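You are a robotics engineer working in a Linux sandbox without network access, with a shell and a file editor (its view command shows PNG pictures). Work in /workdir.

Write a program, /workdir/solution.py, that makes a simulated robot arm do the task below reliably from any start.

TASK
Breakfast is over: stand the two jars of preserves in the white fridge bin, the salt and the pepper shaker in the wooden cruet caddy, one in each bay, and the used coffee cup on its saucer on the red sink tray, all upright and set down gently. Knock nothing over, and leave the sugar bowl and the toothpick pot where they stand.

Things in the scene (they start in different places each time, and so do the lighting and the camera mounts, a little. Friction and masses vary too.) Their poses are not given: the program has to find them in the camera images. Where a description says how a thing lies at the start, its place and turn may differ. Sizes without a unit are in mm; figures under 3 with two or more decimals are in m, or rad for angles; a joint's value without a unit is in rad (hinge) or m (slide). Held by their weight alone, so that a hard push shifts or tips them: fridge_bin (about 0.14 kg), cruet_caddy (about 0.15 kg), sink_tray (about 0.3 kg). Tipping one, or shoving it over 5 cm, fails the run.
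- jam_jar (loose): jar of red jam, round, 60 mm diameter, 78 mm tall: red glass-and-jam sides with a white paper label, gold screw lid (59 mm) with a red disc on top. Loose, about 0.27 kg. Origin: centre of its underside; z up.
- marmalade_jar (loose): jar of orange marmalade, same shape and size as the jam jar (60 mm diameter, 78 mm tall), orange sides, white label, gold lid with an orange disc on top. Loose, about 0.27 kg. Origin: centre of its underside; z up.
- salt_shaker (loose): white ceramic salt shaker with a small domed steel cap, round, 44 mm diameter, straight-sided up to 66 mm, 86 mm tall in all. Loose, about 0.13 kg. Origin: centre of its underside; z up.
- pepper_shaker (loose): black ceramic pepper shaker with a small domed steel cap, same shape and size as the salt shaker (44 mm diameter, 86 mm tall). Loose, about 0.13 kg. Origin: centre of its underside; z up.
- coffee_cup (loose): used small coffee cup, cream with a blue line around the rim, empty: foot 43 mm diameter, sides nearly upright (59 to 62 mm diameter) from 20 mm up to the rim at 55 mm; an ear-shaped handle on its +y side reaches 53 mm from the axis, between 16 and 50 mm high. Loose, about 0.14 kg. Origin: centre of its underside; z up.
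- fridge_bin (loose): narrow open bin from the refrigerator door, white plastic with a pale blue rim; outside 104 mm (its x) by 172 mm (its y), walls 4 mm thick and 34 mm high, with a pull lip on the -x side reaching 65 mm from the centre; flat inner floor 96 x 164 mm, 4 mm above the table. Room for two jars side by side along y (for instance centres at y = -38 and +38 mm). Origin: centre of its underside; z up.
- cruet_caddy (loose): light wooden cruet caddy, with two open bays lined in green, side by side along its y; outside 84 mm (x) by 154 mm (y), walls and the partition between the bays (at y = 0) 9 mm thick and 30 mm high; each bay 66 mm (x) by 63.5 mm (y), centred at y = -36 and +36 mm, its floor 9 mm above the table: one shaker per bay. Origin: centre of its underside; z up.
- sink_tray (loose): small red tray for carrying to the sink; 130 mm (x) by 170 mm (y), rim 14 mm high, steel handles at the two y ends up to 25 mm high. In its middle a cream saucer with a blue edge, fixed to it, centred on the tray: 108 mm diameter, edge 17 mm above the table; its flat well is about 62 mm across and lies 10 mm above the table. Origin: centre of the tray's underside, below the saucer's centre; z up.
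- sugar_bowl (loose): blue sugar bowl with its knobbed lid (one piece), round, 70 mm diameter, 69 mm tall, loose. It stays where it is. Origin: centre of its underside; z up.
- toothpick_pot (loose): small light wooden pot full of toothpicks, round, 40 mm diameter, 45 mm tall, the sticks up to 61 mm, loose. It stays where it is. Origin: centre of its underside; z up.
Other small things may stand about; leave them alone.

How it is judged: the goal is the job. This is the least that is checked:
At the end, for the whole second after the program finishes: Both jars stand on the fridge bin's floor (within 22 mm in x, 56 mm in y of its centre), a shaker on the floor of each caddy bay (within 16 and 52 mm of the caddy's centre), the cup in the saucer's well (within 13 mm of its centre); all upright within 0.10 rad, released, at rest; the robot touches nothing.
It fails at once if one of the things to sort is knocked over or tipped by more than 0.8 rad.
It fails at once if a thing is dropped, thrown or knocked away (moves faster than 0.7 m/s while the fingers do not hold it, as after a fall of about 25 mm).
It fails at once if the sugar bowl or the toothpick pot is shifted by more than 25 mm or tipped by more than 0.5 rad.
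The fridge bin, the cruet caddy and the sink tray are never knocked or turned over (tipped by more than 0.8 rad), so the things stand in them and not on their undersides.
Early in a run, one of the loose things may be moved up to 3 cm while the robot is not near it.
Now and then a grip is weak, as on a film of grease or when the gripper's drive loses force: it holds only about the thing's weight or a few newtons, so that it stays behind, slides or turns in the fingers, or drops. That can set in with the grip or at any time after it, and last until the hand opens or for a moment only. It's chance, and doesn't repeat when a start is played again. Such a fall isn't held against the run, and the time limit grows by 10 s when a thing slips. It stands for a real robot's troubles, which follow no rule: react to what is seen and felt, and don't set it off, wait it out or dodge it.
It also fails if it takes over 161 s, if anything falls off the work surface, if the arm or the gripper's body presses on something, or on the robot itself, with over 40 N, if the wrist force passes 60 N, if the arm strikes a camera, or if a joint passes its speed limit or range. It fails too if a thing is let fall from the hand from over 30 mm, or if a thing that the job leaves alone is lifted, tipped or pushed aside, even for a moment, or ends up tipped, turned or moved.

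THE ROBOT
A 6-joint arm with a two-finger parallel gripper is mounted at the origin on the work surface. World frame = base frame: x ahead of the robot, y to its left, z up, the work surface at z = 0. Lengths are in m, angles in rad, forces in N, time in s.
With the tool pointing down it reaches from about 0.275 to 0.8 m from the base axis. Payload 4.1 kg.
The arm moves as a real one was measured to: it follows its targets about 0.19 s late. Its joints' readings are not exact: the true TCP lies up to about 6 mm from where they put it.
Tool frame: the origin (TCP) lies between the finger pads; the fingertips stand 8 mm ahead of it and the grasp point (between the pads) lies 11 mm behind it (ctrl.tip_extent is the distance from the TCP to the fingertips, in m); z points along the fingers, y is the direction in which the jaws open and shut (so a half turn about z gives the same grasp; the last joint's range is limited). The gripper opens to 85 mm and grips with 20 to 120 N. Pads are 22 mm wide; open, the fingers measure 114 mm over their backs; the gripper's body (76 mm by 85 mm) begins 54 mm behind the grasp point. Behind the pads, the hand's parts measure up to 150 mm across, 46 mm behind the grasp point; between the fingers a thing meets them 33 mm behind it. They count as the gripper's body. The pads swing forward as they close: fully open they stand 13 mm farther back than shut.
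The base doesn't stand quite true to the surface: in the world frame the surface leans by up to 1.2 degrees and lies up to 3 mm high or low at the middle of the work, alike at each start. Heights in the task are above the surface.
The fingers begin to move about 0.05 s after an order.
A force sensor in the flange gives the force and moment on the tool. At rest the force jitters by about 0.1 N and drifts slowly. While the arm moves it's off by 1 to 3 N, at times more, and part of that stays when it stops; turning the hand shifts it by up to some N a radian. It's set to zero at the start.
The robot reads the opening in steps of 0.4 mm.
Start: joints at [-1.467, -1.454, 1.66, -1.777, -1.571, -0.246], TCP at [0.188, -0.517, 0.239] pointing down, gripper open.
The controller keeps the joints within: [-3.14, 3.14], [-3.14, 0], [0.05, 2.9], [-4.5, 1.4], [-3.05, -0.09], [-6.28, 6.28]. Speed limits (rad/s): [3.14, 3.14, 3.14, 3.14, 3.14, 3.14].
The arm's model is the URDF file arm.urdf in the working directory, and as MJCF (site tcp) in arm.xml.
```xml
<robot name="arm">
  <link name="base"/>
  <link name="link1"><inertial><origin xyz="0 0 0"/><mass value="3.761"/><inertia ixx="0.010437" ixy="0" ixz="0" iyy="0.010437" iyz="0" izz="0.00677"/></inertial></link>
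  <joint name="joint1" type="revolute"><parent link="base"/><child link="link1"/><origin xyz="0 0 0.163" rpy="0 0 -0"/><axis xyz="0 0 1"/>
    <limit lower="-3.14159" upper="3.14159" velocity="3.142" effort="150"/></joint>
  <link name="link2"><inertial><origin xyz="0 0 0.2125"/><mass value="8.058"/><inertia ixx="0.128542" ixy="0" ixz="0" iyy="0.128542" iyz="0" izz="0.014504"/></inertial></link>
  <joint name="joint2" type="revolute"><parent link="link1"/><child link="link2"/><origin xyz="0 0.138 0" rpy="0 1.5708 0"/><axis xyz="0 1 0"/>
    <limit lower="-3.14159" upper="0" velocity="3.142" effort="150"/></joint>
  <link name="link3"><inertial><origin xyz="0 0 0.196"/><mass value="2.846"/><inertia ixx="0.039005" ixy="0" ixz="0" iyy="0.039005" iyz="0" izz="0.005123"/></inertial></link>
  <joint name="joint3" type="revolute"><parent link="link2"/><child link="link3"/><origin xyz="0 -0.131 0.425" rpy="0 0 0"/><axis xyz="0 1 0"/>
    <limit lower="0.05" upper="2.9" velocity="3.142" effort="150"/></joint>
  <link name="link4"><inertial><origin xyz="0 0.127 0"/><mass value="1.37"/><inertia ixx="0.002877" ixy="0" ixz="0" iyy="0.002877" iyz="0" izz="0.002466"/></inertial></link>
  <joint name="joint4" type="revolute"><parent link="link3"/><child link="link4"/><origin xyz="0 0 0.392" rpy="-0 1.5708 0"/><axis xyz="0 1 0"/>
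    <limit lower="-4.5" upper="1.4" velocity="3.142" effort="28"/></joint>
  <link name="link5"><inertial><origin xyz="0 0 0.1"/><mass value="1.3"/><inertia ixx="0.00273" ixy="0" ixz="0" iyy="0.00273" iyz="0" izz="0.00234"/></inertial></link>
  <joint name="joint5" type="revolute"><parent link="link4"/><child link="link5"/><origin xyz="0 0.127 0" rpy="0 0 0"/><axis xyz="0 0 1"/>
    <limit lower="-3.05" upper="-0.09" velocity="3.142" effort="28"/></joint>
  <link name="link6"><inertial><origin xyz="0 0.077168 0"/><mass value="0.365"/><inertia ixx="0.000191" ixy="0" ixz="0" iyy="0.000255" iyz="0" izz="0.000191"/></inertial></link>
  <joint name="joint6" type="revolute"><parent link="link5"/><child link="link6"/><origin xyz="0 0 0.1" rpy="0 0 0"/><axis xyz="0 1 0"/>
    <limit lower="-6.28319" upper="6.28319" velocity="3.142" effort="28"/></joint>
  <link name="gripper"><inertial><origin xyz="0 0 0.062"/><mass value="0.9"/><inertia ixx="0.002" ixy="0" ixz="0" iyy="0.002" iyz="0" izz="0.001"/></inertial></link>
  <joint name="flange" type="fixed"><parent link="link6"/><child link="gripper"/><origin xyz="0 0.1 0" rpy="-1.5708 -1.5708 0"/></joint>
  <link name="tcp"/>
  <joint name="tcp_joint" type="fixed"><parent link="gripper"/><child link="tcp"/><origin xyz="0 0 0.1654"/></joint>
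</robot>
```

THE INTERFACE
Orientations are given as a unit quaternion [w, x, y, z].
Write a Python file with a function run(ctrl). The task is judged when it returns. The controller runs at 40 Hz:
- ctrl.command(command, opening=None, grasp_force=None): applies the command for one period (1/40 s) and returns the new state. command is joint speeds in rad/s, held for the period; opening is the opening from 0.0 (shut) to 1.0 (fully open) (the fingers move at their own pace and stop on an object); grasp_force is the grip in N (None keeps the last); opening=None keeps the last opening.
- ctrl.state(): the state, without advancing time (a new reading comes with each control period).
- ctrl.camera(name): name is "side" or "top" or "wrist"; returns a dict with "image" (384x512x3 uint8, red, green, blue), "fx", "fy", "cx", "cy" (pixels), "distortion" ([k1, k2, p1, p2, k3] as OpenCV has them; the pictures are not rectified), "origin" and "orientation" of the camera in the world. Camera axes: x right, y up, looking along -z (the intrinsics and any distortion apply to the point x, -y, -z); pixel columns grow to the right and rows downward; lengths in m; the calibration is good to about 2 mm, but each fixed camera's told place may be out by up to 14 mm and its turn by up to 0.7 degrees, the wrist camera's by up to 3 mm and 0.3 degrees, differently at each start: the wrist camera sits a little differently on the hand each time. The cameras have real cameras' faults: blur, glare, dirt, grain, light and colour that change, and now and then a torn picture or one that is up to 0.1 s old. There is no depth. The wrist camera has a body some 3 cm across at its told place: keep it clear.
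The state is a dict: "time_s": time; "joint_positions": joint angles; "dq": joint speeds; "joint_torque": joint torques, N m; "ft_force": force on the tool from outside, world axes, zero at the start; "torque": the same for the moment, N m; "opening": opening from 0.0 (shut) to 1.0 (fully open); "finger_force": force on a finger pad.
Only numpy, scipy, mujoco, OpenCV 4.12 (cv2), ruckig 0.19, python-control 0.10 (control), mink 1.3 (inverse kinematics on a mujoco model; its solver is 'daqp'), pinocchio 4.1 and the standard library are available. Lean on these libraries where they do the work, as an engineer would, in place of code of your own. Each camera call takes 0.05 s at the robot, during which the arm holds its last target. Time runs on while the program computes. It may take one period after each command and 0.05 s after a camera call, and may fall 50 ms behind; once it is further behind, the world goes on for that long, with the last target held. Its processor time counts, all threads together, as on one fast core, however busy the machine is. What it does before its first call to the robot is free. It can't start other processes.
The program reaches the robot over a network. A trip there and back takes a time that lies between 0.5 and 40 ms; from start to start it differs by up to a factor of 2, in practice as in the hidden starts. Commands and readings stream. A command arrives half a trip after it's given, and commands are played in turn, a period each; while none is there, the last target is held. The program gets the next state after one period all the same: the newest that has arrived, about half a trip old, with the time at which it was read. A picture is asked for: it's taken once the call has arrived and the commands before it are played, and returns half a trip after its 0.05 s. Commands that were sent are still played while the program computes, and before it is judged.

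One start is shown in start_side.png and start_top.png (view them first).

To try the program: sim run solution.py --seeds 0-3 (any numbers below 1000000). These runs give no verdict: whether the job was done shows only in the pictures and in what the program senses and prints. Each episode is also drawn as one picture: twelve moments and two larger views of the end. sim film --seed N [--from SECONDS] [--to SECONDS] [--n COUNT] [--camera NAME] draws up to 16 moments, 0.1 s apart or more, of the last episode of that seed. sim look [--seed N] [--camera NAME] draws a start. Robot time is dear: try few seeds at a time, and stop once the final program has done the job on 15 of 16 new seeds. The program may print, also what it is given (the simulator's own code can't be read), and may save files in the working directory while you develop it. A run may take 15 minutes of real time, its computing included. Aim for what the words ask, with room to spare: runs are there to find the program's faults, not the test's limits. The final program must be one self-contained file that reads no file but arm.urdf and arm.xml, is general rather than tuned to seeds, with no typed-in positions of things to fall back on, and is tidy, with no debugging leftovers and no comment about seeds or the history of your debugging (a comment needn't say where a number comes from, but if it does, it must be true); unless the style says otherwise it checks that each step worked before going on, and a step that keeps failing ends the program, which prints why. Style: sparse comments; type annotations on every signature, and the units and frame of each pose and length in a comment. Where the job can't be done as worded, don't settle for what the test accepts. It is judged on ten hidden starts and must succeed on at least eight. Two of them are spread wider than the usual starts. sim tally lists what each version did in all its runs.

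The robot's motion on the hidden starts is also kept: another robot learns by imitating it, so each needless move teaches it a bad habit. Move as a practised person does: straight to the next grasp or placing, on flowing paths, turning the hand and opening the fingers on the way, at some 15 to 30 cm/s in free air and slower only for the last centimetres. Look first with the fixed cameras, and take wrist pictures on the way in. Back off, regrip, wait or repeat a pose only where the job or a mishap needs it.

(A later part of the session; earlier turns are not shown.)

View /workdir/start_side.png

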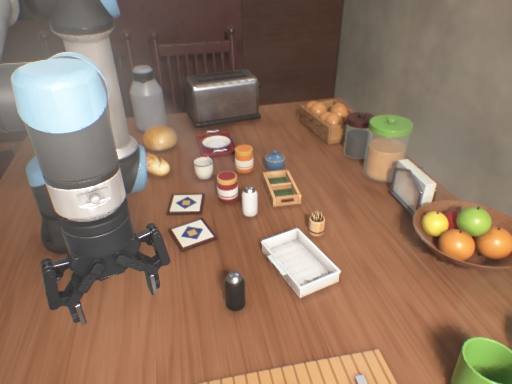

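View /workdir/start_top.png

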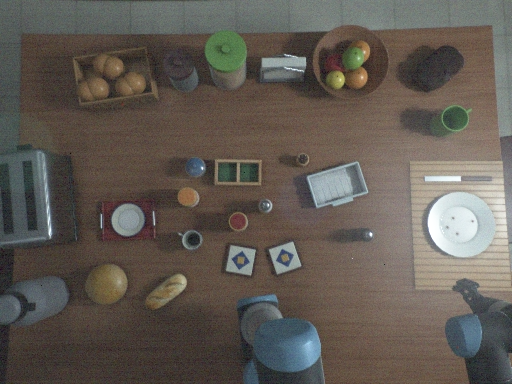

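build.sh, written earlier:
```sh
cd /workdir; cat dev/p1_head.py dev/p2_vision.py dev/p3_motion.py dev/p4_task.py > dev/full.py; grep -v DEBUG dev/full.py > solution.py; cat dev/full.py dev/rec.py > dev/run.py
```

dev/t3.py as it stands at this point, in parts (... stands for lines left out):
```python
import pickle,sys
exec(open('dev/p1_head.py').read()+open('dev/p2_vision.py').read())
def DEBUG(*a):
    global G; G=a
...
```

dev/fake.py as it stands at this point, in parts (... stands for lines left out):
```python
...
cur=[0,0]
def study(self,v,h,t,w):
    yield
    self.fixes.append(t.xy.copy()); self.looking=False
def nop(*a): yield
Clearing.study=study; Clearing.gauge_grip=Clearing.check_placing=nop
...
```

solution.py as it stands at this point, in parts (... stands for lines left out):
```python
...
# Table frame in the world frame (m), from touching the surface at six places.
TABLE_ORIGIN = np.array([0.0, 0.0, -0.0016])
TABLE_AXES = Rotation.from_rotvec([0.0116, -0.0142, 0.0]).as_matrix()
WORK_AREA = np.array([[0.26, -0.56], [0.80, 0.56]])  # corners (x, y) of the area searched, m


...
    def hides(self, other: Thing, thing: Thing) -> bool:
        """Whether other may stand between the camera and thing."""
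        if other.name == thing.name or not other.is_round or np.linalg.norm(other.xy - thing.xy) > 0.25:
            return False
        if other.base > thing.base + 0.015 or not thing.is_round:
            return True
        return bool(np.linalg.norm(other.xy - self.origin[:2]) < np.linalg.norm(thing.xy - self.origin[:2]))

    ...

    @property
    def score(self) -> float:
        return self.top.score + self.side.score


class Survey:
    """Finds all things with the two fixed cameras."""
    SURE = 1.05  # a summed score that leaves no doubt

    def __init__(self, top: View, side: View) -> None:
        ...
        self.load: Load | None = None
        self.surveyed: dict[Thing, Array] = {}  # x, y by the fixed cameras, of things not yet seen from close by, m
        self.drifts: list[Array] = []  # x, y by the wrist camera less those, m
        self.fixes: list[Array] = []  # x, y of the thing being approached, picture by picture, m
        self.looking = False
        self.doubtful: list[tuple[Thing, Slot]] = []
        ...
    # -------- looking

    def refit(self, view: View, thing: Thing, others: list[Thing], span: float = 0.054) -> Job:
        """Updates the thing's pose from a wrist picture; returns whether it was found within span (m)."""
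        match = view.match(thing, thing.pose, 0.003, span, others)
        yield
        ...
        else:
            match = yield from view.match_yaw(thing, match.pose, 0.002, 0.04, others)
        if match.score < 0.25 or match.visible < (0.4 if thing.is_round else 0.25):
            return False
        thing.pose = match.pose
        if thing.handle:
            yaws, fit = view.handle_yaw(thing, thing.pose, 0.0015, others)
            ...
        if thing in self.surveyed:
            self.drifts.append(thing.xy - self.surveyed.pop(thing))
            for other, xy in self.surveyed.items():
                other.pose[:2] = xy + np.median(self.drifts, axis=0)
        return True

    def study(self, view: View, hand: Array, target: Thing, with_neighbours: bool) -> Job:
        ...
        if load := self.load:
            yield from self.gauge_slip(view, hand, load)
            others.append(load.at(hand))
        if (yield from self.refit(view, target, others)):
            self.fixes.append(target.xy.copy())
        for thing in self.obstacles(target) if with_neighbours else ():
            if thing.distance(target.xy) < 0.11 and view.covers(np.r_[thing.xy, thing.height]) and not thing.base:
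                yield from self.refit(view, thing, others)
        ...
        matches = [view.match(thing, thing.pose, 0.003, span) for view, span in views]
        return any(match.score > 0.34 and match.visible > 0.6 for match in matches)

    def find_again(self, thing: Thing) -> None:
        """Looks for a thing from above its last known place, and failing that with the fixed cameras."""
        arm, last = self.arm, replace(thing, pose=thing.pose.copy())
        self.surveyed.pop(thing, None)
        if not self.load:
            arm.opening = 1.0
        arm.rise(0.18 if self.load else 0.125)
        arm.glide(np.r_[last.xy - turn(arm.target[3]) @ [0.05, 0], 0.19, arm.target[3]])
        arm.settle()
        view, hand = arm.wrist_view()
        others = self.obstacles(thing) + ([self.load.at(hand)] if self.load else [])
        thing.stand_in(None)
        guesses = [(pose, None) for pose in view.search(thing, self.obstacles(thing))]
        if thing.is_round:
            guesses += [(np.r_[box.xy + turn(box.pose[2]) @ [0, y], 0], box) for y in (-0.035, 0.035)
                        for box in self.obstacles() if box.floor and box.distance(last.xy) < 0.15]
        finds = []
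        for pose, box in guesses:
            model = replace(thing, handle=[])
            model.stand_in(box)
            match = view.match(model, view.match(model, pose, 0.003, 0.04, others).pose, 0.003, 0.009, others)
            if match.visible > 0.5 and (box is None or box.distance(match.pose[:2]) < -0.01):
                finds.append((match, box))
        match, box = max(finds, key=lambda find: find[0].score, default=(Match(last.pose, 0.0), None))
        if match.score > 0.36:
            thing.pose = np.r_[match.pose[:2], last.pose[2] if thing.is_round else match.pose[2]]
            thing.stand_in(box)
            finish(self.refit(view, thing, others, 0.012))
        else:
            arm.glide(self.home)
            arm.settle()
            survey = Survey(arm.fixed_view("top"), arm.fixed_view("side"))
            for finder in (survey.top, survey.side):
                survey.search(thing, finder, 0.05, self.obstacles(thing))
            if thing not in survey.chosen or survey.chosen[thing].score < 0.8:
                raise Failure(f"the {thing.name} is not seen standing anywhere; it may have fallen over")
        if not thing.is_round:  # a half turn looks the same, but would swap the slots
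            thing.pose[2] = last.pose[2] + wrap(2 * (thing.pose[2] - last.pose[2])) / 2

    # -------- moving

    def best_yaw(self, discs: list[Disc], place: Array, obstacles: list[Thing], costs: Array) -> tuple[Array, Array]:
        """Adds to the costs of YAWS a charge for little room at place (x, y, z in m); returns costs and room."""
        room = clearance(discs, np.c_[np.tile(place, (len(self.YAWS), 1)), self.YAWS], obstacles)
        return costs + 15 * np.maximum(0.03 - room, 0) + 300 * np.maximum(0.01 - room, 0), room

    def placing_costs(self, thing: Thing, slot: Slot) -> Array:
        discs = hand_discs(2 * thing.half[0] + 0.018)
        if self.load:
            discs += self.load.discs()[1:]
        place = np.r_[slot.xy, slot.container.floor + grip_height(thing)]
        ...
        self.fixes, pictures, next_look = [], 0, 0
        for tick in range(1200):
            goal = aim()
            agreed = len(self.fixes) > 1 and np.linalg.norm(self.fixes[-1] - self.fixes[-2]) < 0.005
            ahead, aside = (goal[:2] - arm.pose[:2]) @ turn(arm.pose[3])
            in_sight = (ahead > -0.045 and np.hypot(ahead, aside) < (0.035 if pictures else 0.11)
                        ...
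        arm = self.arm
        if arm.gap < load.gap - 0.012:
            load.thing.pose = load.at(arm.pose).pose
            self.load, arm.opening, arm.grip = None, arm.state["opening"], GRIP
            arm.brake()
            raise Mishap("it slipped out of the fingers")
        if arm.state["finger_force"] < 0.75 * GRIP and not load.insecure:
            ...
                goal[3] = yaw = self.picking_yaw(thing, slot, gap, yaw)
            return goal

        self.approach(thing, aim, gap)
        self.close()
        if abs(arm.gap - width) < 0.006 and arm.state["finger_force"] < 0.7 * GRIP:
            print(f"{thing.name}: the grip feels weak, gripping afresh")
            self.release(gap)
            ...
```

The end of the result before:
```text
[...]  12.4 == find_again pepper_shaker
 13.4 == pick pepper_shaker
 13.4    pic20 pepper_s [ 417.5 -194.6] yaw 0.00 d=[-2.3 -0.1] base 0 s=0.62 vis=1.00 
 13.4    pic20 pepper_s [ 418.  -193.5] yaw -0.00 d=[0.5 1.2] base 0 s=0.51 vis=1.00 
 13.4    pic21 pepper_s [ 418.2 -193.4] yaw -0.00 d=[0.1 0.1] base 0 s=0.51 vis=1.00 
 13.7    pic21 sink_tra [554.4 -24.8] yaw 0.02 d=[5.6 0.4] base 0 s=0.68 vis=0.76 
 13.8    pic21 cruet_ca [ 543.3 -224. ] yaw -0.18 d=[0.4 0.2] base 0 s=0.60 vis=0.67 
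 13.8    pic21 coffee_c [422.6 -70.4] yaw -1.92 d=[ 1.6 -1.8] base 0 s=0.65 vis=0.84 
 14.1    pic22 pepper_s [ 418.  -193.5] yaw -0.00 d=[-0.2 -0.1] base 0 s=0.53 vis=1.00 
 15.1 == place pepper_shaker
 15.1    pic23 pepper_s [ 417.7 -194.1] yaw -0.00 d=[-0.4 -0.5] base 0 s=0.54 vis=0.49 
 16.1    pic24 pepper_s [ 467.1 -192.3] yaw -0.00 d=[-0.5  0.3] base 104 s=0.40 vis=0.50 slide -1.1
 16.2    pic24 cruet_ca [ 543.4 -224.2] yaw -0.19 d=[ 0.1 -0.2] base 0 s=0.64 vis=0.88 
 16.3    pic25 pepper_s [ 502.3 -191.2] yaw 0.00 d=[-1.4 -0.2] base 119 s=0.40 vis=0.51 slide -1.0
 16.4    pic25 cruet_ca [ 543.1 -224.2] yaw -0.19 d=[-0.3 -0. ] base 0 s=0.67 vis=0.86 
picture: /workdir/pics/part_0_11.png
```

```bash
cd /workdir; python - <<'E'
exec(open('dev/ed.py').read())
sub('dev/p1_head.py',"[[0.26, -0.56], [0.80, 0.56]]","[[0.21, -0.58], [0.81, 0.60]]")
sub('dev/p2_vision.py',"        return self.top.score + self.side.score\n",'''        """About the sum of the two scores; one clear view counts for more than two vague ones."""
        return float(np.sqrt(2) * np.hypot(max(self.top.score, 0), max(self.side.score, 0)))
''',"# a summed score that leaves no doubt","# a sighting's score that leaves no doubt")
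f='dev/p4_task.py'
sub(f,'''returns whether it was found within span (m)."""''','''returns the Match, or None if not within span (m)."""''',
"            return False\n        thing.pose = match.pose\n","            return None\n        thing.pose = match.pose.copy()\n",
"np.median(self.drifts, axis=0)\n        return True","np.median(self.drifts, axis=0)\n        return match",
'''        if (yield from self.refit(view, target, others)):
            self.fixes.append(target.xy.copy())
''','''        if match := (yield from self.refit(view, target, others)):
            self.fixes.append(match)
''',"self.fixes: list[Array] = []  # x, y of the thing being approached, picture by picture, m","self.fixes: list[Match] = []  # of the thing being approached, picture by picture\n        self.picked: dict[Thing, Match] = {}  # how each thing was seen just before it was gripped",
"np.linalg.norm(self.fixes[-1] - self.fixes[-2])","np.linalg.norm(self.fixes[-1].pose[:2] - self.fixes[-2].pose[:2])",
"        self.approach(thing, aim, gap)\n","        self.approach(thing, aim, gap)\n        self.picked[thing] = self.fixes[-1]\n",
"            self.load, arm.opening, arm.grip = None, arm.state[\"opening\"], GRIP\n","            self.load, self.looking, arm.opening, arm.grip = None, False, arm.state[\"opening\"], GRIP\n            arm.jobs.clear()\n")
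between(f,"    def find_again","    # -------- moving",'''    def find_again(self, thing: Thing) -> None:
        """Looks for a thing from above its last known place, and failing that with the fixed cameras."""
        arm, last = self.arm, replace(thing, pose=thing.pose.copy())
        self.surveyed.pop(thing, None)
        if not self.load:
            arm.opening = 1.0
        arm.rise(0.18 if self.load else 0.125)
        arm.glide(np.r_[last.xy - turn(arm.target[3]) @ [0.05, 0], 0.18, arm.target[3]])
        arm.settle()
        if not self.find_below(thing):
            arm.glide(self.home)
            arm.settle()
            survey = Survey(arm.fixed_view("top"), arm.fixed_view("side"))
            for finder in (survey.top, survey.side):
                survey.search(thing, finder, 0.05, [*self.obstacles(thing), last])
            if thing not in survey.chosen or survey.chosen[thing].score < (0.9 if thing in self.picked else 0.6):
                raise Failure(f"the {thing.name} is not seen standing anywhere")
        if not thing.is_round:  # a half turn looks the same, but would swap the slots
            thing.pose[2] = last.pose[2] + wrap(2 * (thing.pose[2] - last.pose[2])) / 2

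    def find_below(self, thing: Thing) -> bool:
        """Searches a wrist picture for the thing, on the table and in the containers nearby."""
        view, hand = self.arm.wrist_view()
        others = self.obstacles(thing) + ([self.load.at(hand)] if self.load else [])
        thing.stand_in(None)
        guesses = [(pose, None) for pose in view.search(thing, self.obstacles(thing))]
        if thing.is_round:
            guesses += [(np.r_[box.xy + turn(box.pose[2]) @ [0, y], 0], box) for y in (-0.035, 0.035)
                        for box in others if box.floor and box.distance(thing.xy) < 0.15]
        finds = []
        for pose, box in guesses:
            model = replace(thing, handle=[])
            model.stand_in(box)
            match = view.match(model, view.match(model, pose, 0.003, 0.04, others).pose, 0.003, 0.009, others)
            DEBUG_FIT(view, model, match)
            if match.score > 0.34 and match.visible > 0.5 and (not box or box.distance(match.pose[:2]) < -0.01):
                finds.append((match, box))
        if not finds:
            return False
        match, box = max(finds, key=lambda find: find[0].score)
        thing.pose = np.r_[match.pose[:2], thing.pose[2] if thing.is_round else match.pose[2]]
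        thing.stand_in(box)
        fix, before = finish(self.refit(view, thing, others, 0.012)), self.picked.get(thing)
        if before and not box and np.linalg.norm(thing.xy - before.pose[:2]) > 0.02:
            if not fix or fix.score < 0.68 * before.score:
                raise Failure(f"the {thing.name} has fallen and does not look upright")
        return True

''')
sub('dev/fake.py',"self.fixes.append(t.xy.copy())","self.fixes.append(Match(t.pose.copy(),1))")
E
sh dev/build.sh;  python dev/fake.py 1 | tail -2;  OMP_NUM_THREADS=1 python dev/t3.py | cut -c1-200; sed -n '/^# -* arm and hand/,$p' solution.py
```

View /tmp/s0.png

```text
Everything is in its place.
27.474999999999508 1.1920632996665064
 0 1.1s [ 10. -45.] sin 76+55/41 cru 67+51/63 fri 72+54/46 jam 58+52/80 mar 60+49/50 cof 73+61/88 sal 71+65/92 pep 58+55/79 sug 71+53/57 too 47+25/51 
 1 1.5s [-14. -13.] sin 64+58/36 cru 65+48/49 fri 65+73/59 jam 59+66/94 mar 62+54/48 cof 69+63/100 sal 70+49/97 pep 62+69/86 sug 69+71/51 too 44+42/66 
 2 1.5s [-4.  5.] sin 73+78/39 cru 69+69/50 fri 70+75/61 jam 54+67/80 mar 46+63/45 cof 69+69/102 sal 68+77/98 pep 63+66/81 sug 66+76/57 too 47+48/62 
 3 1.2s [ -1. -11.] sin 73+47/39 cru 62+62/43 fri 69+61/100 jam 58+68/91 mar 65+51/50 cof 75+69/94 sal 56+70/99 pep 59+62/74 sug 67+66/50 too 37+40/60 
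 4 1.1s [  2. -15.] sin 69+72/41 cru 59+57/42 fri 70+72/60 jam 61+67/82 mar 54+52/45 cof 63+66/94 sal 66+71/97 pep 60+60/80 sug 64+70/51 too 50+32/66 
 5 1.1s [-2.  6.] sin 76+67/37 cru 64+48/68 fri 66+82/61 jam 63+71/89 mar 53+57/49 cof 71+64/103 sal 70+75/102 pep 53+56/75 sug 66+71/70 too 55+44/67 
 6 1.4s [-10.   7.] sin 74+51/40 cru 67+52/42 fri 64+74/61 jam 62+67/78 mar 58+59/42 cof 74+61/100 sal 64+77/99 pep 60+55/72 sug 67+73/52 too 22+48/61 
 7 1.1s [10. 15.] sin 73+69/41 cru 67+51/70 fri 63+63/47 jam 61+68/75 mar 49+53/44 cof 71+64/92 sal 61+64/93 pep 63+56/79 sug 72+63/57 too 39+38/46 
 8 1.1s [ -4. -17.] sin 73+72/38 cru 65+60/48 fri 71+66/59 jam 69+69/86 mar 65+53/34 cof 73+57/95 sal 65+62/94 pep 59+60/75 sug 68+69/50 too 57+51/54 
 9 1.5s [-26.  -8.] sin 73+62/46 cru 65+63/49 fri 69+75/63 jam 54+37/33 mar 57+54/65 cof 71+70/101 sal 69+75/98 pep 42+73/72 sug 70+67/54 too 32+41/56 
10 1.3s [-0. 18.] sin 74+53/42 cru 66+58/94 fri 69+69/80 jam 58+62/37 mar 46+66/44 cof 74+66/90 sal 74+71/93 pep 52+72/78 sug 63+66/56 too 52+52/63 
11 1.3s [-15.  -4.] sin 77+57/41 cru 70+66/61 fri 81+69/51 jam 55+68/69 mar 55+46/51 cof 72+71/101 sal 76+67/104 pep 67+44/87 sug 72+70/69 too 49+40/49 
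12 1.4s [-20.  -9.] sin 78+69/38 cru 69+62/75 fri 69+73/63 jam 64+71/94 mar 50+66/42 cof 72+62/98 sal 66+72/100 pep 63+66/74 sug 68+72/67 too 42+47/60 
13 1.9s [18.  9.] sin 70+75/43 cru 58+64/56 fri 77+65/58 jam 51+66/50 mar 55+57/62 cof 61+60/101 sal 37+77/99 pep 47+67/71 sug 67+72/74 too 27+49/67 
14 1.2s [ -4. -15.] sin 77+58/40 cru 67+64/39 fri 71+61/64 jam 67+64/93 mar 60+60/52 cof 72+49/91 sal 58+67/100 pep 61+58/70 sug 67+64/67 too 57+39/64 
15 1.3s [ -8. -30.] sin 74+58/34 cru 66+68/75 fri 71+74/65 jam 63+55/75 mar 52+62/47 cof 72+62/88 sal 68+66/94 pep 63+38/68 sug 69+59/53 too 39+37/44 
16 1.3s [10.  2.] sin 74+57/39 cru 69+57/64 fri 77+74/61 jam 53+66/79 mar 52+56/52 cof 71+55/102 sal 75+72/103 pep 62+57/74 sug 72+69/71 too 47+51/62 
17 1.1s [  5. -20.] sin 76+71/47 cru 57+57/44 fri 67+65/49 jam 58+69/74 mar 60+53/49 cof 72+57/95 sal 64+68/101 pep 66+48/83 sug 66+68/60 too 47+44/67 
18 1.4s [ -8. -15.] sin 73+59/37 cru 58+54/57 fri 70+80/60 jam 60+70/89 mar 60+55/46 cof 69+65/97 sal 66+75/98 pep 54+70/78 sug 71+71/58 too 21+51/68 
19 1.2s [-4. 11.] sin 76+74/53 cru 57+68/63 fri 79+67/73 jam 51+69/89 mar 28+48/74 cof 71+60/98 sal 74+64/101 pep 66+66/70 sug 69+62/63 too 35+44/57 
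# ---------------------------------------------------------------- arm and hand
# A hand pose is (x, y, z, yaw) of the TCP in the table frame (m, rad), the fingers pointing down.

PERIOD = 1 / 40  # s
STROKE = 0.085  # gap between the open pads, m
LEVEL_LIMITS = (0.27, 0.8, 5.0)  # speed, acceleration and jerk; m and s
UPRIGHT_LIMITS = (0.22, 0.9, 6.0)
TURN_LIMITS = (1.6, 4.5, 30.0)  # rad and s
GRIP, FIRM_GRIP = 25.0, 45.0  # N


def hand_axes(yaw: float) -> Array:
    """Tool axes in the table frame, for yaw in rad."""
    return Rotation.from_euler("xz", [np.pi, yaw]).as_matrix()


def hand_pose(position: Array, axes: Array) -> Array:
    """From the TCP's position (m) and axes in the world frame."""
    x_axis = TABLE_AXES.T @ axes[:, 0]
    return np.r_[TABLE_AXES.T @ (position - TABLE_ORIGIN), np.arctan2(x_axis[1], x_axis[0])]


def ramp(distances: Sequence[float], *limits: tuple[float, float, float]) -> Array:
    """Progress from 0 to 1, period by period, of a smooth rest-to-rest move over distances (m or rad)."""
    move, path = ruckig.InputParameter(1), ruckig.Trajectory(1)
    bounds = np.min([np.divide(limit, max(abs(d), 1e-4)) for d, limit in zip(distances, limits)], axis=0)
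    move.current_position, move.target_position = [0.0], [1.0]
    move.max_velocity, move.max_acceleration, move.max_jerk = bounds[:, None].tolist()
    ruckig.Ruckig(1).calculate(move, path)
    return np.array([path.at_time(t)[0][0] for t in np.arange(0, path.duration + PERIOD, PERIOD)])


class Follower:
    """Leads each coordinate of a hand pose smoothly to a target that may change at any time."""

    def __init__(self, pose: Array) -> None:
        self.planner = ruckig.Ruckig(4, PERIOD)
        self.now, self.next = ruckig.InputParameter(4), ruckig.OutputParameter(4)
        self.now.current_position = pose.tolist()
        self.now.synchronization = ruckig.Synchronization.No
        limits = np.array([LEVEL_LIMITS, LEVEL_LIMITS, UPRIGHT_LIMITS, TURN_LIMITS]).T.tolist()
        self.now.max_velocity, self.now.max_acceleration, self.now.max_jerk = limits

    @property
    def pose(self) -> Array:
        return np.array(self.now.current_position)

    def step(self, target: Array, creep: float = 0.0) -> Array:
        """One period towards a hand pose; it sinks on past that pose's height at creep (m/s)."""
        self.now.target_position = target.tolist()
        self.now.target_velocity = [0.0, 0.0, -creep, 0.0]
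        speed, position = ruckig.ControlInterface.Velocity, ruckig.ControlInterface.Position
        arrived = creep and self.pose[2] < target[2] + creep * PERIOD
        self.now.per_dof_control_interface = [position, position, speed if arrived else position, position]
        self.planner.update(self.now, self.next)
        self.next.pass_to_input(self.now)
        return self.pose


class Arm:
    """Streams hand poses to the robot, and works on vision jobs between the commands."""

    def __init__(self, ctrl: Any) -> None:
        self.ctrl = ctrl
        model = mujoco.MjModel.from_xml_path("arm.xml")
        self.commanded, self.measured = mink.Configuration(model), mink.Configuration(model)
        self.task = mink.FrameTask("tcp", "site", position_cost=1.0, orientation_cost=0.5)
        self.limits = [mink.ConfigurationLimit(model), mink.VelocityLimit(model, {f"joint{i}": 2.6 for i in range(1, 7)})]
        self.jobs: deque[Job] = deque()
        self.lifts: deque[float] = deque(maxlen=16)  # latest upward forces on the tool, N
        self.opening, self.grip = 1.0, GRIP  # as ordered; share of the stroke, N
        self.read(ctrl.state())
        self.commanded.update(self.state["joint_positions"])
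        self.target = self.pose.copy()  # hand pose last commanded
        self.velocity = np.zeros(4)  # of the target, m/s and rad/s
        shot = ctrl.camera("wrist")
        camera = mink.SE3(np.r_[shot["orientation"], shot["origin"]])
        self.tcp_in_camera = camera.inverse() @ self.measured.get_transform_frame_to_world("tcp", "site")

    def read(self, state: dict[str, Any]) -> None:
        self.state = state
        self.measured.update(state["joint_positions"])
        tcp = self.measured.get_transform_frame_to_world("tcp", "site")
        self.pose = hand_pose(tcp.translation(), tcp.rotation().as_matrix())  # as measured
        self.lifts.append(float(state["ft_force"][2]))

    @property
    def gap(self) -> float:
        """Between the pads, m."""
        return self.state["opening"] * STROKE

    @property
    def push(self) -> float:
        """Recent rise of the upward force on the tool, N; a lone reading counts for less."""
        return max(self.lifts[-1] - 2.0, min(self.lifts[-1], self.lifts[-2])) - float(np.median(self.lifts))

    def step(self, pose: Array | None = None) -> None:
        """One period towards a hand pose, or holding the last one."""
        deadline = time.process_time() + 0.012
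        while self.jobs and time.process_time() < deadline:
            try:
                next(self.jobs[0])
            except StopIteration:
                self.jobs.popleft()
        pose = self.target if pose is None else pose
        self.velocity, self.target = (pose - self.target) / PERIOD, pose.copy()
        axes = mink.SO3.from_matrix(TABLE_AXES @ hand_axes(pose[3]))
        self.task.set_target(mink.SE3.from_rotation_and_translation(axes, TABLE_ORIGIN + TABLE_AXES @ pose[:3]))
        speeds = mink.solve_ik(self.commanded, [self.task], PERIOD, "daqp", damping=1e-8, limits=self.limits)
        self.commanded.integrate_inplace(speeds, PERIOD)
        self.read(self.ctrl.command(speeds, opening=self.opening, grasp_force=self.grip))

    def brake(self) -> None:
        """Brings the hand to rest along its way."""
        velocity = self.velocity
        for share in np.linspace(1, 0, 2 + int(np.linalg.norm(velocity[:3]) / (1.5 * PERIOD)))[1:]:
            self.step(self.target + share * velocity * PERIOD)

    def glide(self, goal: Array) -> None:
        """In a straight line to a hand pose."""
        start, way = self.target, goal - self.target
        for share in ramp([np.linalg.norm(way[:3]), way[3]], UPRIGHT_LIMITS, TURN_LIMITS):
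            self.step(start + share * way)

    def rise(self, z: float) -> None:
        """Straight up to a TCP height of z (m)."""
        self.glide(np.r_[self.target[:2], max(z, self.target[2]), self.target[3]])

    def settle(self) -> None:
        """Waits until the hand has caught up with its target and the vision jobs are done."""
        for _ in range(80):
            if not self.jobs and np.linalg.norm(self.pose[:3] - self.target[:3]) < 0.005:
                return
            self.step()

    def fixed_view(self, name: str) -> View:
        """The median of three pictures, which sheds grain and tears."""
        shots = [self.ctrl.camera(name) for _ in range(3)]
        return View({**shots[0], "image": np.sort([shot["image"] for shot in shots], axis=0)[1]})

    def wrist_view(self) -> tuple[View, Array]:
        """A picture with the fingers masked out, and the hand pose at which it was taken."""
        shot = self.ctrl.camera("wrist")
        inward = 91 * (1 - self.state["opening"])  # pixels, as are the outlines
        left = np.array([(45, 295), (125, 278), (158, 235), (200, 235), (200, 315), (225, 336)]) + [inward, 0]
        right = np.array([(362, 333), (362, 235), (404, 235), (448, 283)]) - [inward, 0]
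        fingers = np.vstack([[(0, 384), (0, 340)], left, right, [(512, 296), (512, 384)]])
        tcp = mink.SE3(np.r_[shot["orientation"], shot["origin"]]) @ self.tcp_in_camera
        view = View({**shot, "image": cv2.medianBlur(shot["image"], 3)}, fingers)
        return view, hand_pose(tcp.translation(), tcp.rotation().as_matrix())


class Disc(NamedTuple):
    """A piece of the hand or of its load: its footprint and underside relative to the TCP, m."""
    x: float  # along the tool's x axis
    y: float  # to the left of that, seen from above
    radius: float
    bottom: float

    def centres(self, poses: Array) -> Array:
        """(n, 2) places in m, for (n, 4) hand poses."""
        cos, sin = np.cos(poses[:, 3]), np.sin(poses[:, 3])
        return poses[:, :2] + np.c_[cos * self.x - sin * self.y, sin * self.x + cos * self.y]


def hand_discs(gap: float) -> list[Disc]:
    """Body, pads and finger links, with gap (m) between the pads."""
    return [Disc(0, 0, 0.048, 0.060), Disc(0, 0, 0.030, 0.044),
            *(Disc(0, side * (gap / 2 + 0.007), 0.014, -0.005) for side in (-1, 1)),
            *(Disc(0, side * (gap / 2 + 0.013), 0.020, 0.024) for side in (-1, 1))]


def clearance(discs: list[Disc], poses: Array, obstacles: list[Thing]) -> Array:
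    """Least level gap (m) to an obstacle that reaches up to the hand, for each of (n, 4) hand poses."""
    gaps = np.full(len(poses), 1.0)
    for disc, thing in itertools.product(discs, obstacles):
        if poses[0, 2] + disc.bottom < thing.base + thing.height + 0.005:
            gaps = np.minimum(gaps, thing.distance(disc.centres(poses)) - disc.radius)
    return gaps


def touching_height(discs: list[Disc], poses: Array, obstacles: list[Thing], margin: float) -> Array:
    """TCP height (m) at which the hand, widened by margin (m), meets an obstacle, for each of (n, 4) poses."""
    heights = np.zeros(len(poses))
    for disc in discs:
        centres = disc.centres(poses)
        for thing in obstacles:
            over = thing.distance(centres) < disc.radius + margin
            heights = np.maximum(heights, over * (thing.base + thing.height - disc.bottom))
    return heights


class Arch:
    """A move up, across and down, the three overlapping as far as the obstacles allow."""
    HEADROOM = 0.018  # m
    LOWEST = 0.065  # in transit, over whatever else may lie on the table, m

    def __init__(self, start: Array, goal: Array, discs: list[Disc], obstacles: list[Thing], straight: float) -> None:
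        """start, goal: hand poses; straight: how far (m) to rise before moving across."""
        self.start, self.way = start, (goal - start) * [1, 1, 0, 1]
        length = np.linalg.norm(self.way[:2])
        self.progress = ramp([length, self.way[3]], LEVEL_LIMITS, TURN_LIMITS)
        poses = start + self.progress[:, None] * self.way
        sweep = length + 0.05 * abs(self.way[3])
        gone, left = self.progress * sweep, (1 - self.progress) * sweep
        near = np.minimum(gone, left)
        must = touching_height(discs, poses, obstacles, 0.008) + np.minimum(0.002 + 0.5 * near, self.HEADROOM)
        wish = np.maximum(touching_height(discs, poses, obstacles, 0.035) + self.HEADROOM,
                          self.LOWEST - min(disc.bottom for disc in discs))
        wish = np.min([wish, start[2] + straight + 2 * gone, goal[2] + 0.01 + 2 * left], axis=0)
        need = np.where(near > 0.003, np.maximum(must, wish), 0)
        self.top = max(need.max(), goal[2] + 0.06) + 0.010  # TCP height, m
        self.hover = min(touching_height(discs, goal[None], obstacles, 0.04)[0] + self.HEADROOM, self.top)
        rising = start[2] + (self.top - start[2]) * ramp([self.top - start[2]], UPRIGHT_LIMITS)
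        sinking = self.top - (self.top - goal[2]) * ramp([self.top - goal[2]], UPRIGHT_LIMITS)
        ticks = np.arange(len(need))
        climb = (rising < need[:, None]).sum(axis=1)
        spare = np.where(need > goal[2], (sinking >= need[:, None]).sum(axis=1), len(need))
        self.set_off = int(max(0, (climb - ticks).max()))  # periods from the start, as is the next
        self.sink_from = max(self.set_off + int((ticks - spare).max()) + 1, len(rising) - 4 if self.top > start[2] else 0)

    def share(self, tick: int) -> float:
        """How much of the way across is done."""
        return self.progress[np.clip(tick - self.set_off, 0, len(self.progress) - 1)]

    def height(self, tick: int) -> float:
        """The TCP height (m) to head for until the target has been seen."""
< truncated lines 250-390 >
...ing, others: list[Thing], span: float = 0.054) -> Job:
        """Updates the thing's pose from a wrist picture; returns the Match, or None if not within span (m)."""
        match = view.match(thing, thing.pose, 0.003, span, others)
        yield
        if thing.is_round:
            for _ in range(1 + (np.linalg.norm(match.pose[:2] - thing.xy) > 0.006)):
                match = view.match(thing, match.pose, 0.0015, 0.009, others)
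                yield
        else:
            match = yield from view.match_yaw(thing, match.pose, 0.002, 0.04, others)
        if match.score < 0.25 or match.visible < (0.4 if thing.is_round else 0.25):
            return None
        thing.pose = match.pose.copy()
        if thing.handle:
            yaws, fit = view.handle_yaw(thing, thing.pose, 0.0015, others)
            if fit.max() > 0.4:
                thing.pose[2] = yaws[np.argmax(fit + 0.2 * np.cos(yaws - thing.pose[2]))]
        if thing in self.surveyed:
            self.drifts.append(thing.xy - self.surveyed.pop(thing))
            for other, xy in self.surveyed.items():
                other.pose[:2] = xy + np.median(self.drifts, axis=0)
        return match

    def study(self, view: View, hand: Array, target: Thing, with_neighbours: bool) -> Job:
        """Takes in a wrist picture from the way in: the load, the target, then what stands around it."""
        others = self.obstacles()
        if load := self.load:
            yield from self.gauge_slip(view, hand, load)
            others.append(load.at(hand))
        if match := (yield from self.refit(view, target, others)):
            self.fixes.append(match)
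        for thing in self.obstacles(target) if with_neighbours else ():
            if thing.distance(target.xy) < 0.11 and view.covers(np.r_[thing.xy, thing.height]) and not thing.base:
                yield from self.refit(view, thing, others)
        self.looking = False

    def gauge_slip(self, view: View, hand: Array, load: Load) -> Job:
        """A load that has slid down seems shifted towards the camera; the shift tells how far."""
        for _ in range(3):
            held = load.at(hand)
            match = view.match(held, held.pose, 0.0015, 0.018)
            yield
            ray = view.origin - np.r_[held.xy, held.base + 0.5 * held.height]
            slide = float((match.pose[:2] - held.xy) @ ray[:2] / (ray[:2] @ ray[:2]) * ray[2])
            if match.score < 0.25 or abs(slide) < 0.003:
                return
            load.slip = float(np.clip(load.slip + slide, 0, 0.04))
            if not load.slip:
                return
            load.insecure = True

    def gauge_grip(self, view: View, hand: Array, load: Load) -> Job:
        """Measures where the thing sits between the pads while it still stands."""
        held = load.at(hand)
        match = view.match(held, held.pose, 0.0015, 0.012)
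        if match.score > 0.25:
            load.offset = (match.pose[:2] - hand[:2]) @ turn(hand[3])
        yield

    def check_placing(self, view: View, thing: Thing, slot: Slot) -> Job:
        match = view.match(thing, thing.pose, 0.003, 0.009)
        if match.score < 0.2 or not slot.holds(match.pose[:2]):
            self.doubtful.append((thing, slot))
        yield

    def is_seen_standing(self, thing: Thing) -> bool:
        """A second opinion on a placing, from where the hand is now."""
        views = [(self.arm.wrist_view()[0], 0.012), (self.arm.fixed_view("top"), 0.036), (self.arm.fixed_view("side"), 0.036)]
        matches = [view.match(thing, thing.pose, 0.003, span) for view, span in views]
        return any(match.score > 0.34 and match.visible > 0.6 for match in matches)

    def find_again(self, thing: Thing) -> None:
        """Looks for a thing from above its last known place, and failing that with the fixed cameras."""
        arm, last = self.arm, replace(thing, pose=thing.pose.copy())
        self.surveyed.pop(thing, None)
        if not self.load:
            arm.opening = 1.0
        arm.rise(0.18 if self.load else 0.125)
        arm.glide(np.r_[last.xy - turn(arm.target[3]) @ [0.05, 0], 0.18, arm.target[3]])
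        arm.settle()
        if not self.find_below(thing):
            arm.glide(self.home)
            arm.settle()
            survey = Survey(arm.fixed_view("top"), arm.fixed_view("side"))
            for finder in (survey.top, survey.side):
                survey.search(thing, finder, 0.05, [*self.obstacles(thing), last])
            if thing not in survey.chosen or survey.chosen[thing].score < (0.9 if thing in self.picked else 0.6):
                raise Failure(f"the {thing.name} is not seen standing anywhere")
        if not thing.is_round:  # a half turn looks the same, but would swap the slots
            thing.pose[2] = last.pose[2] + wrap(2 * (thing.pose[2] - last.pose[2])) / 2

    def find_below(self, thing: Thing) -> bool:
        """Searches a wrist picture for the thing, on the table and in the containers nearby."""
        view, hand = self.arm.wrist_view()
        others = self.obstacles(thing) + ([self.load.at(hand)] if self.load else [])
        thing.stand_in(None)
        guesses = [(pose, None) for pose in view.search(thing, self.obstacles(thing))]
        if thing.is_round:
            guesses += [(np.r_[box.xy + turn(box.pose[2]) @ [0, y], 0], box) for y in (-0.035, 0.035)
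                        for box in others if box.floor and box.distance(thing.xy) < 0.15]
        finds = []
        for pose, box in guesses:
            model = replace(thing, handle=[])
            model.stand_in(box)
            match = view.match(model, view.match(model, pose, 0.003, 0.04, others).pose, 0.003, 0.009, others)
            if match.score > 0.34 and match.visible > 0.5 and (not box or box.distance(match.pose[:2]) < -0.01):
                finds.append((match, box))
        if not finds:
            return False
        match, box = max(finds, key=lambda find: find[0].score)
        thing.pose = np.r_[match.pose[:2], thing.pose[2] if thing.is_round else match.pose[2]]
        thing.stand_in(box)
        fix, before = finish(self.refit(view, thing, others, 0.012)), self.picked.get(thing)
        if before and not box and np.linalg.norm(thing.xy - before.pose[:2]) > 0.02:
            if not fix or fix.score < 0.68 * before.score:
                raise Failure(f"the {thing.name} has fallen and does not look upright")
        return True

    # -------- moving

    def best_yaw(self, discs: list[Disc], place: Array, obstacles: list[Thing], costs: Array) -> tuple[Array, Array]:
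        """Adds to the costs of YAWS a charge for little room at place (x, y, z in m); returns costs and room."""
        room = clearance(discs, np.c_[np.tile(place, (len(self.YAWS), 1)), self.YAWS], obstacles)
        return costs + 15 * np.maximum(0.03 - room, 0) + 300 * np.maximum(0.01 - room, 0), room

    def placing_costs(self, thing: Thing, slot: Slot) -> Array:
        discs = hand_discs(2 * thing.half[0] + 0.018)
        if self.load:
            discs += self.load.discs()[1:]
        place = np.r_[slot.xy, slot.container.floor + grip_height(thing)]
        return self.best_yaw(discs, place, self.obstacles(thing, slot.container), 0 * self.YAWS)[0]

    def picking_yaw(self, thing: Thing, slot: Slot, gap: float, yaw: float) -> float:
        """The hand yaw (rad) with room for fingers gap (m) apart and little turning from yaw and on to the slot."""
        onward = (0.7 * np.abs(self.YAWS - self.YAWS[:, None]) + self.placing_costs(thing, slot)).min(axis=1)
        costs = 0.8 * np.abs(self.YAWS - yaw) + onward
        if thing.handle:
            askew = np.abs(np.cos(self.YAWS - thing.pose[2]))
            costs += 1.5 * askew + 30 * np.maximum(askew - 0.55, 0)
        place = np.r_[thing.xy, thing.base + grip_height(thing)]
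        return float(self.YAWS[np.argmin(self.best_yaw(hand_discs(gap), place, self.obstacles(thing), costs)[0])])

    def approach(self, target: Thing, aim: Callable[[], Array], gap: float | None = None) -> None:
        """Flies to the hand pose aim(), which wrist pictures of target correct on the way in.

        With a load it goes on until that touches down. gap (m) is what the fingers open to on the way.
        """
        arm, load = self.arm, self.load
        discs = hand_discs(max(arm.gap, gap or 0)) + (load.discs() if load else [])
        arch = Arch(arm.target, aim(), discs, self.obstacles(), 0.04 if load else 0.0)
        follower = Follower(arm.target)
        self.fixes, pictures, next_look = [], 0, 0
        for tick in range(1200):
            goal = aim()
            agreed = len(self.fixes) > 1 and np.linalg.norm(self.fixes[-1].pose[:2] - self.fixes[-2].pose[:2]) < 0.005
            ahead, aside = (goal[:2] - arm.pose[:2]) @ turn(arm.pose[3])
            in_sight = (ahead > -0.045 and np.hypot(ahead, aside) < (0.035 if pictures else 0.11)
                        and (arm.pose[2] > arch.hover - 0.01 or tick > arch.sink_from))
            if in_sight and tick >= next_look and not (agreed or self.looking):
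                if pictures == 5:
                    arm.brake()
                    raise Mishap(f"no clear sight of the {target.name}")
                arm.jobs.append(self.study(*arm.wrist_view(), target, not self.fixes))
                self.looking, pictures, next_look = True, pictures + 1, tick + 5
            wanted = goal - arch.way
            error = np.abs(wanted - follower.pose)
            sinking = (tick >= arch.sink_from and np.hypot(*error[:2]) < 0.008 and error[3] < 0.2
                       and (agreed or len(self.fixes) > 0 and pictures < 3))
            creep = 0.0
            if not sinking:
                wanted[2] = arch.height(tick) + (max(load.slip, 0.012 * load.insecure) if load else 0)
            elif load:
                wanted[2] += load.leeway
                creep = 0.022 if load.insecure else 0.012
            if gap and tick > arch.set_off + 8:
                arm.opening = min(gap / STROKE, 1.0)
            arm.step(follower.step(wanted, creep) + arch.share(tick) * arch.way)
            if load:
                self.mind_grip(load)
            if sinking and (self.has_landed(load, goal) if load else self.has_arrived(goal)):
                return
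        raise Failure(f"the hand does not get to the {target.name}")

    def mind_grip(self, load: Load) -> None:
        """Grips harder if the load starts to go, and notices when it is gone."""
        arm = self.arm
        if arm.gap < load.gap - 0.012:
            load.thing.pose = load.at(arm.pose).pose
            self.load, self.looking, arm.opening, arm.grip = None, False, arm.state["opening"], GRIP
            arm.jobs.clear()
            arm.brake()
            raise Mishap("it slipped out of the fingers")
        if arm.state["finger_force"] < 0.75 * GRIP and not load.insecure:
            print(f"{load.thing.name}: the grip feels weak")
            load.insecure = True
        arm.grip = FIRM_GRIP if load.insecure else GRIP

    def has_arrived(self, goal: Array) -> bool:
        """Whether the empty hand has come down to the hand pose goal."""
        arm = self.arm
        if arm.push > 7.0:
            arm.step(np.r_[arm.target[:2], arm.pose[2], arm.target[3]])
            raise Mishap("the fingers met something")
        return arm.pose[2] - goal[2] < 0.004 and np.linalg.norm(arm.target - goal) < 0.001

    def has_landed(self, load: Load, goal: Array) -> bool:
        """Whether the load stands on the floor, which it is expected to meet at the hand pose goal."""
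        arm = self.arm
        above = arm.pose[2] - goal[2]
        felt = arm.push > (2.0 if above < load.leeway + 0.001 else 6.0)
        if not felt and above + load.slip > -0.006:  # lower still, it is sliding up in a weak grip
            return False
        arm.step(np.r_[arm.target[:2], arm.pose[2], arm.target[3]])
        if above > 0.010:
            bottom = goal[2] - load.depth - load.slip
            finish(self.gauge_slip(*arm.wrist_view(), load))
            if load.at(arm.pose).base > bottom + 0.010:
                raise Mishap(f"it met something {above * 1000:.0f} mm above the floor")
        return True

    def pick(self, thing: Thing, slot: Slot) -> None:
        arm = self.arm
        width = 2 * thing.half[0]
        gap = min(width + 0.024, STROKE)
        yaw = self.picking_yaw(thing, slot, gap, arm.target[3])

        def aim() -> Array:
            nonlocal yaw
            goal = np.r_[thing.xy, thing.base + grip_height(thing), yaw]
            if (clearance(hand_discs(gap), goal[None], self.obstacles(thing))[0] < 0.006
                    or thing.handle and abs(np.cos(yaw - thing.pose[2])) > 0.7):
                goal[3] = yaw = self.picking_yaw(thing, slot, gap, yaw)
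            return goal

        self.approach(thing, aim, gap)
        self.picked[thing] = self.fixes[-1]
        self.close()
        if abs(arm.gap - width) < 0.006 and arm.state["finger_force"] < 0.7 * GRIP:
            print(f"{thing.name}: the grip feels weak, gripping afresh")
            self.release(gap)
            self.close()
        if abs(arm.gap - width) > 0.006:
            found = arm.gap
            self.release(gap)
            raise Mishap(f"the fingers closed to {found * 1000:.0f} mm, not {width * 1000:.0f}")
        view, hand = arm.wrist_view()
        self.load = Load(thing, hand[2] - thing.base, thing.pose[2] - hand[3], arm.gap)
        arm.jobs.append(self.gauge_grip(view, hand, self.load))

    def place(self, slot: Slot) -> None:
        arm, load = self.arm, self.load
        thing = load.thing
        yaw = self.YAWS[np.argmin(self.placing_costs(thing, slot) + 0.7 * np.abs(self.YAWS - arm.target[3]))]

        def aim() -> Array:
            return np.r_[slot.xy - turn(yaw) @ load.offset, slot.container.floor + load.depth + load.slip, yaw]

        self.approach(slot.container, aim)
        thing.pose = load.at(arm.pose).pose
        thing.stand_in(slot.container)
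        self.load, arm.grip = None, GRIP
        self.release(load.gap + 0.018)
        arm.jobs.append(self.check_placing(arm.wrist_view()[0], thing, slot))

    def close(self) -> None:
        """Shuts the fingers until they stop."""
        self.arm.opening = 0.0
        gaps: deque[float] = deque(maxlen=3)
        for tick in range(40):
            self.arm.step()
            gaps.append(self.arm.gap)
            if tick > 5 and np.ptp(gaps) < 0.0005:
                return

    def release(self, gap: float) -> None:
        """Opens the fingers to gap (m)."""
        self.arm.opening = min(gap / STROKE, 1.0)
        for _ in range(40):
            self.arm.step()
            if self.arm.gap > self.arm.opening * STROKE - 0.004:
                return
        raise Failure("the fingers do not open")


def run(ctrl: Any) -> None:
    try:
        Clearing(ctrl).run()
    except Failure as failure:
        print(f"Stopped: {failure}.")
```

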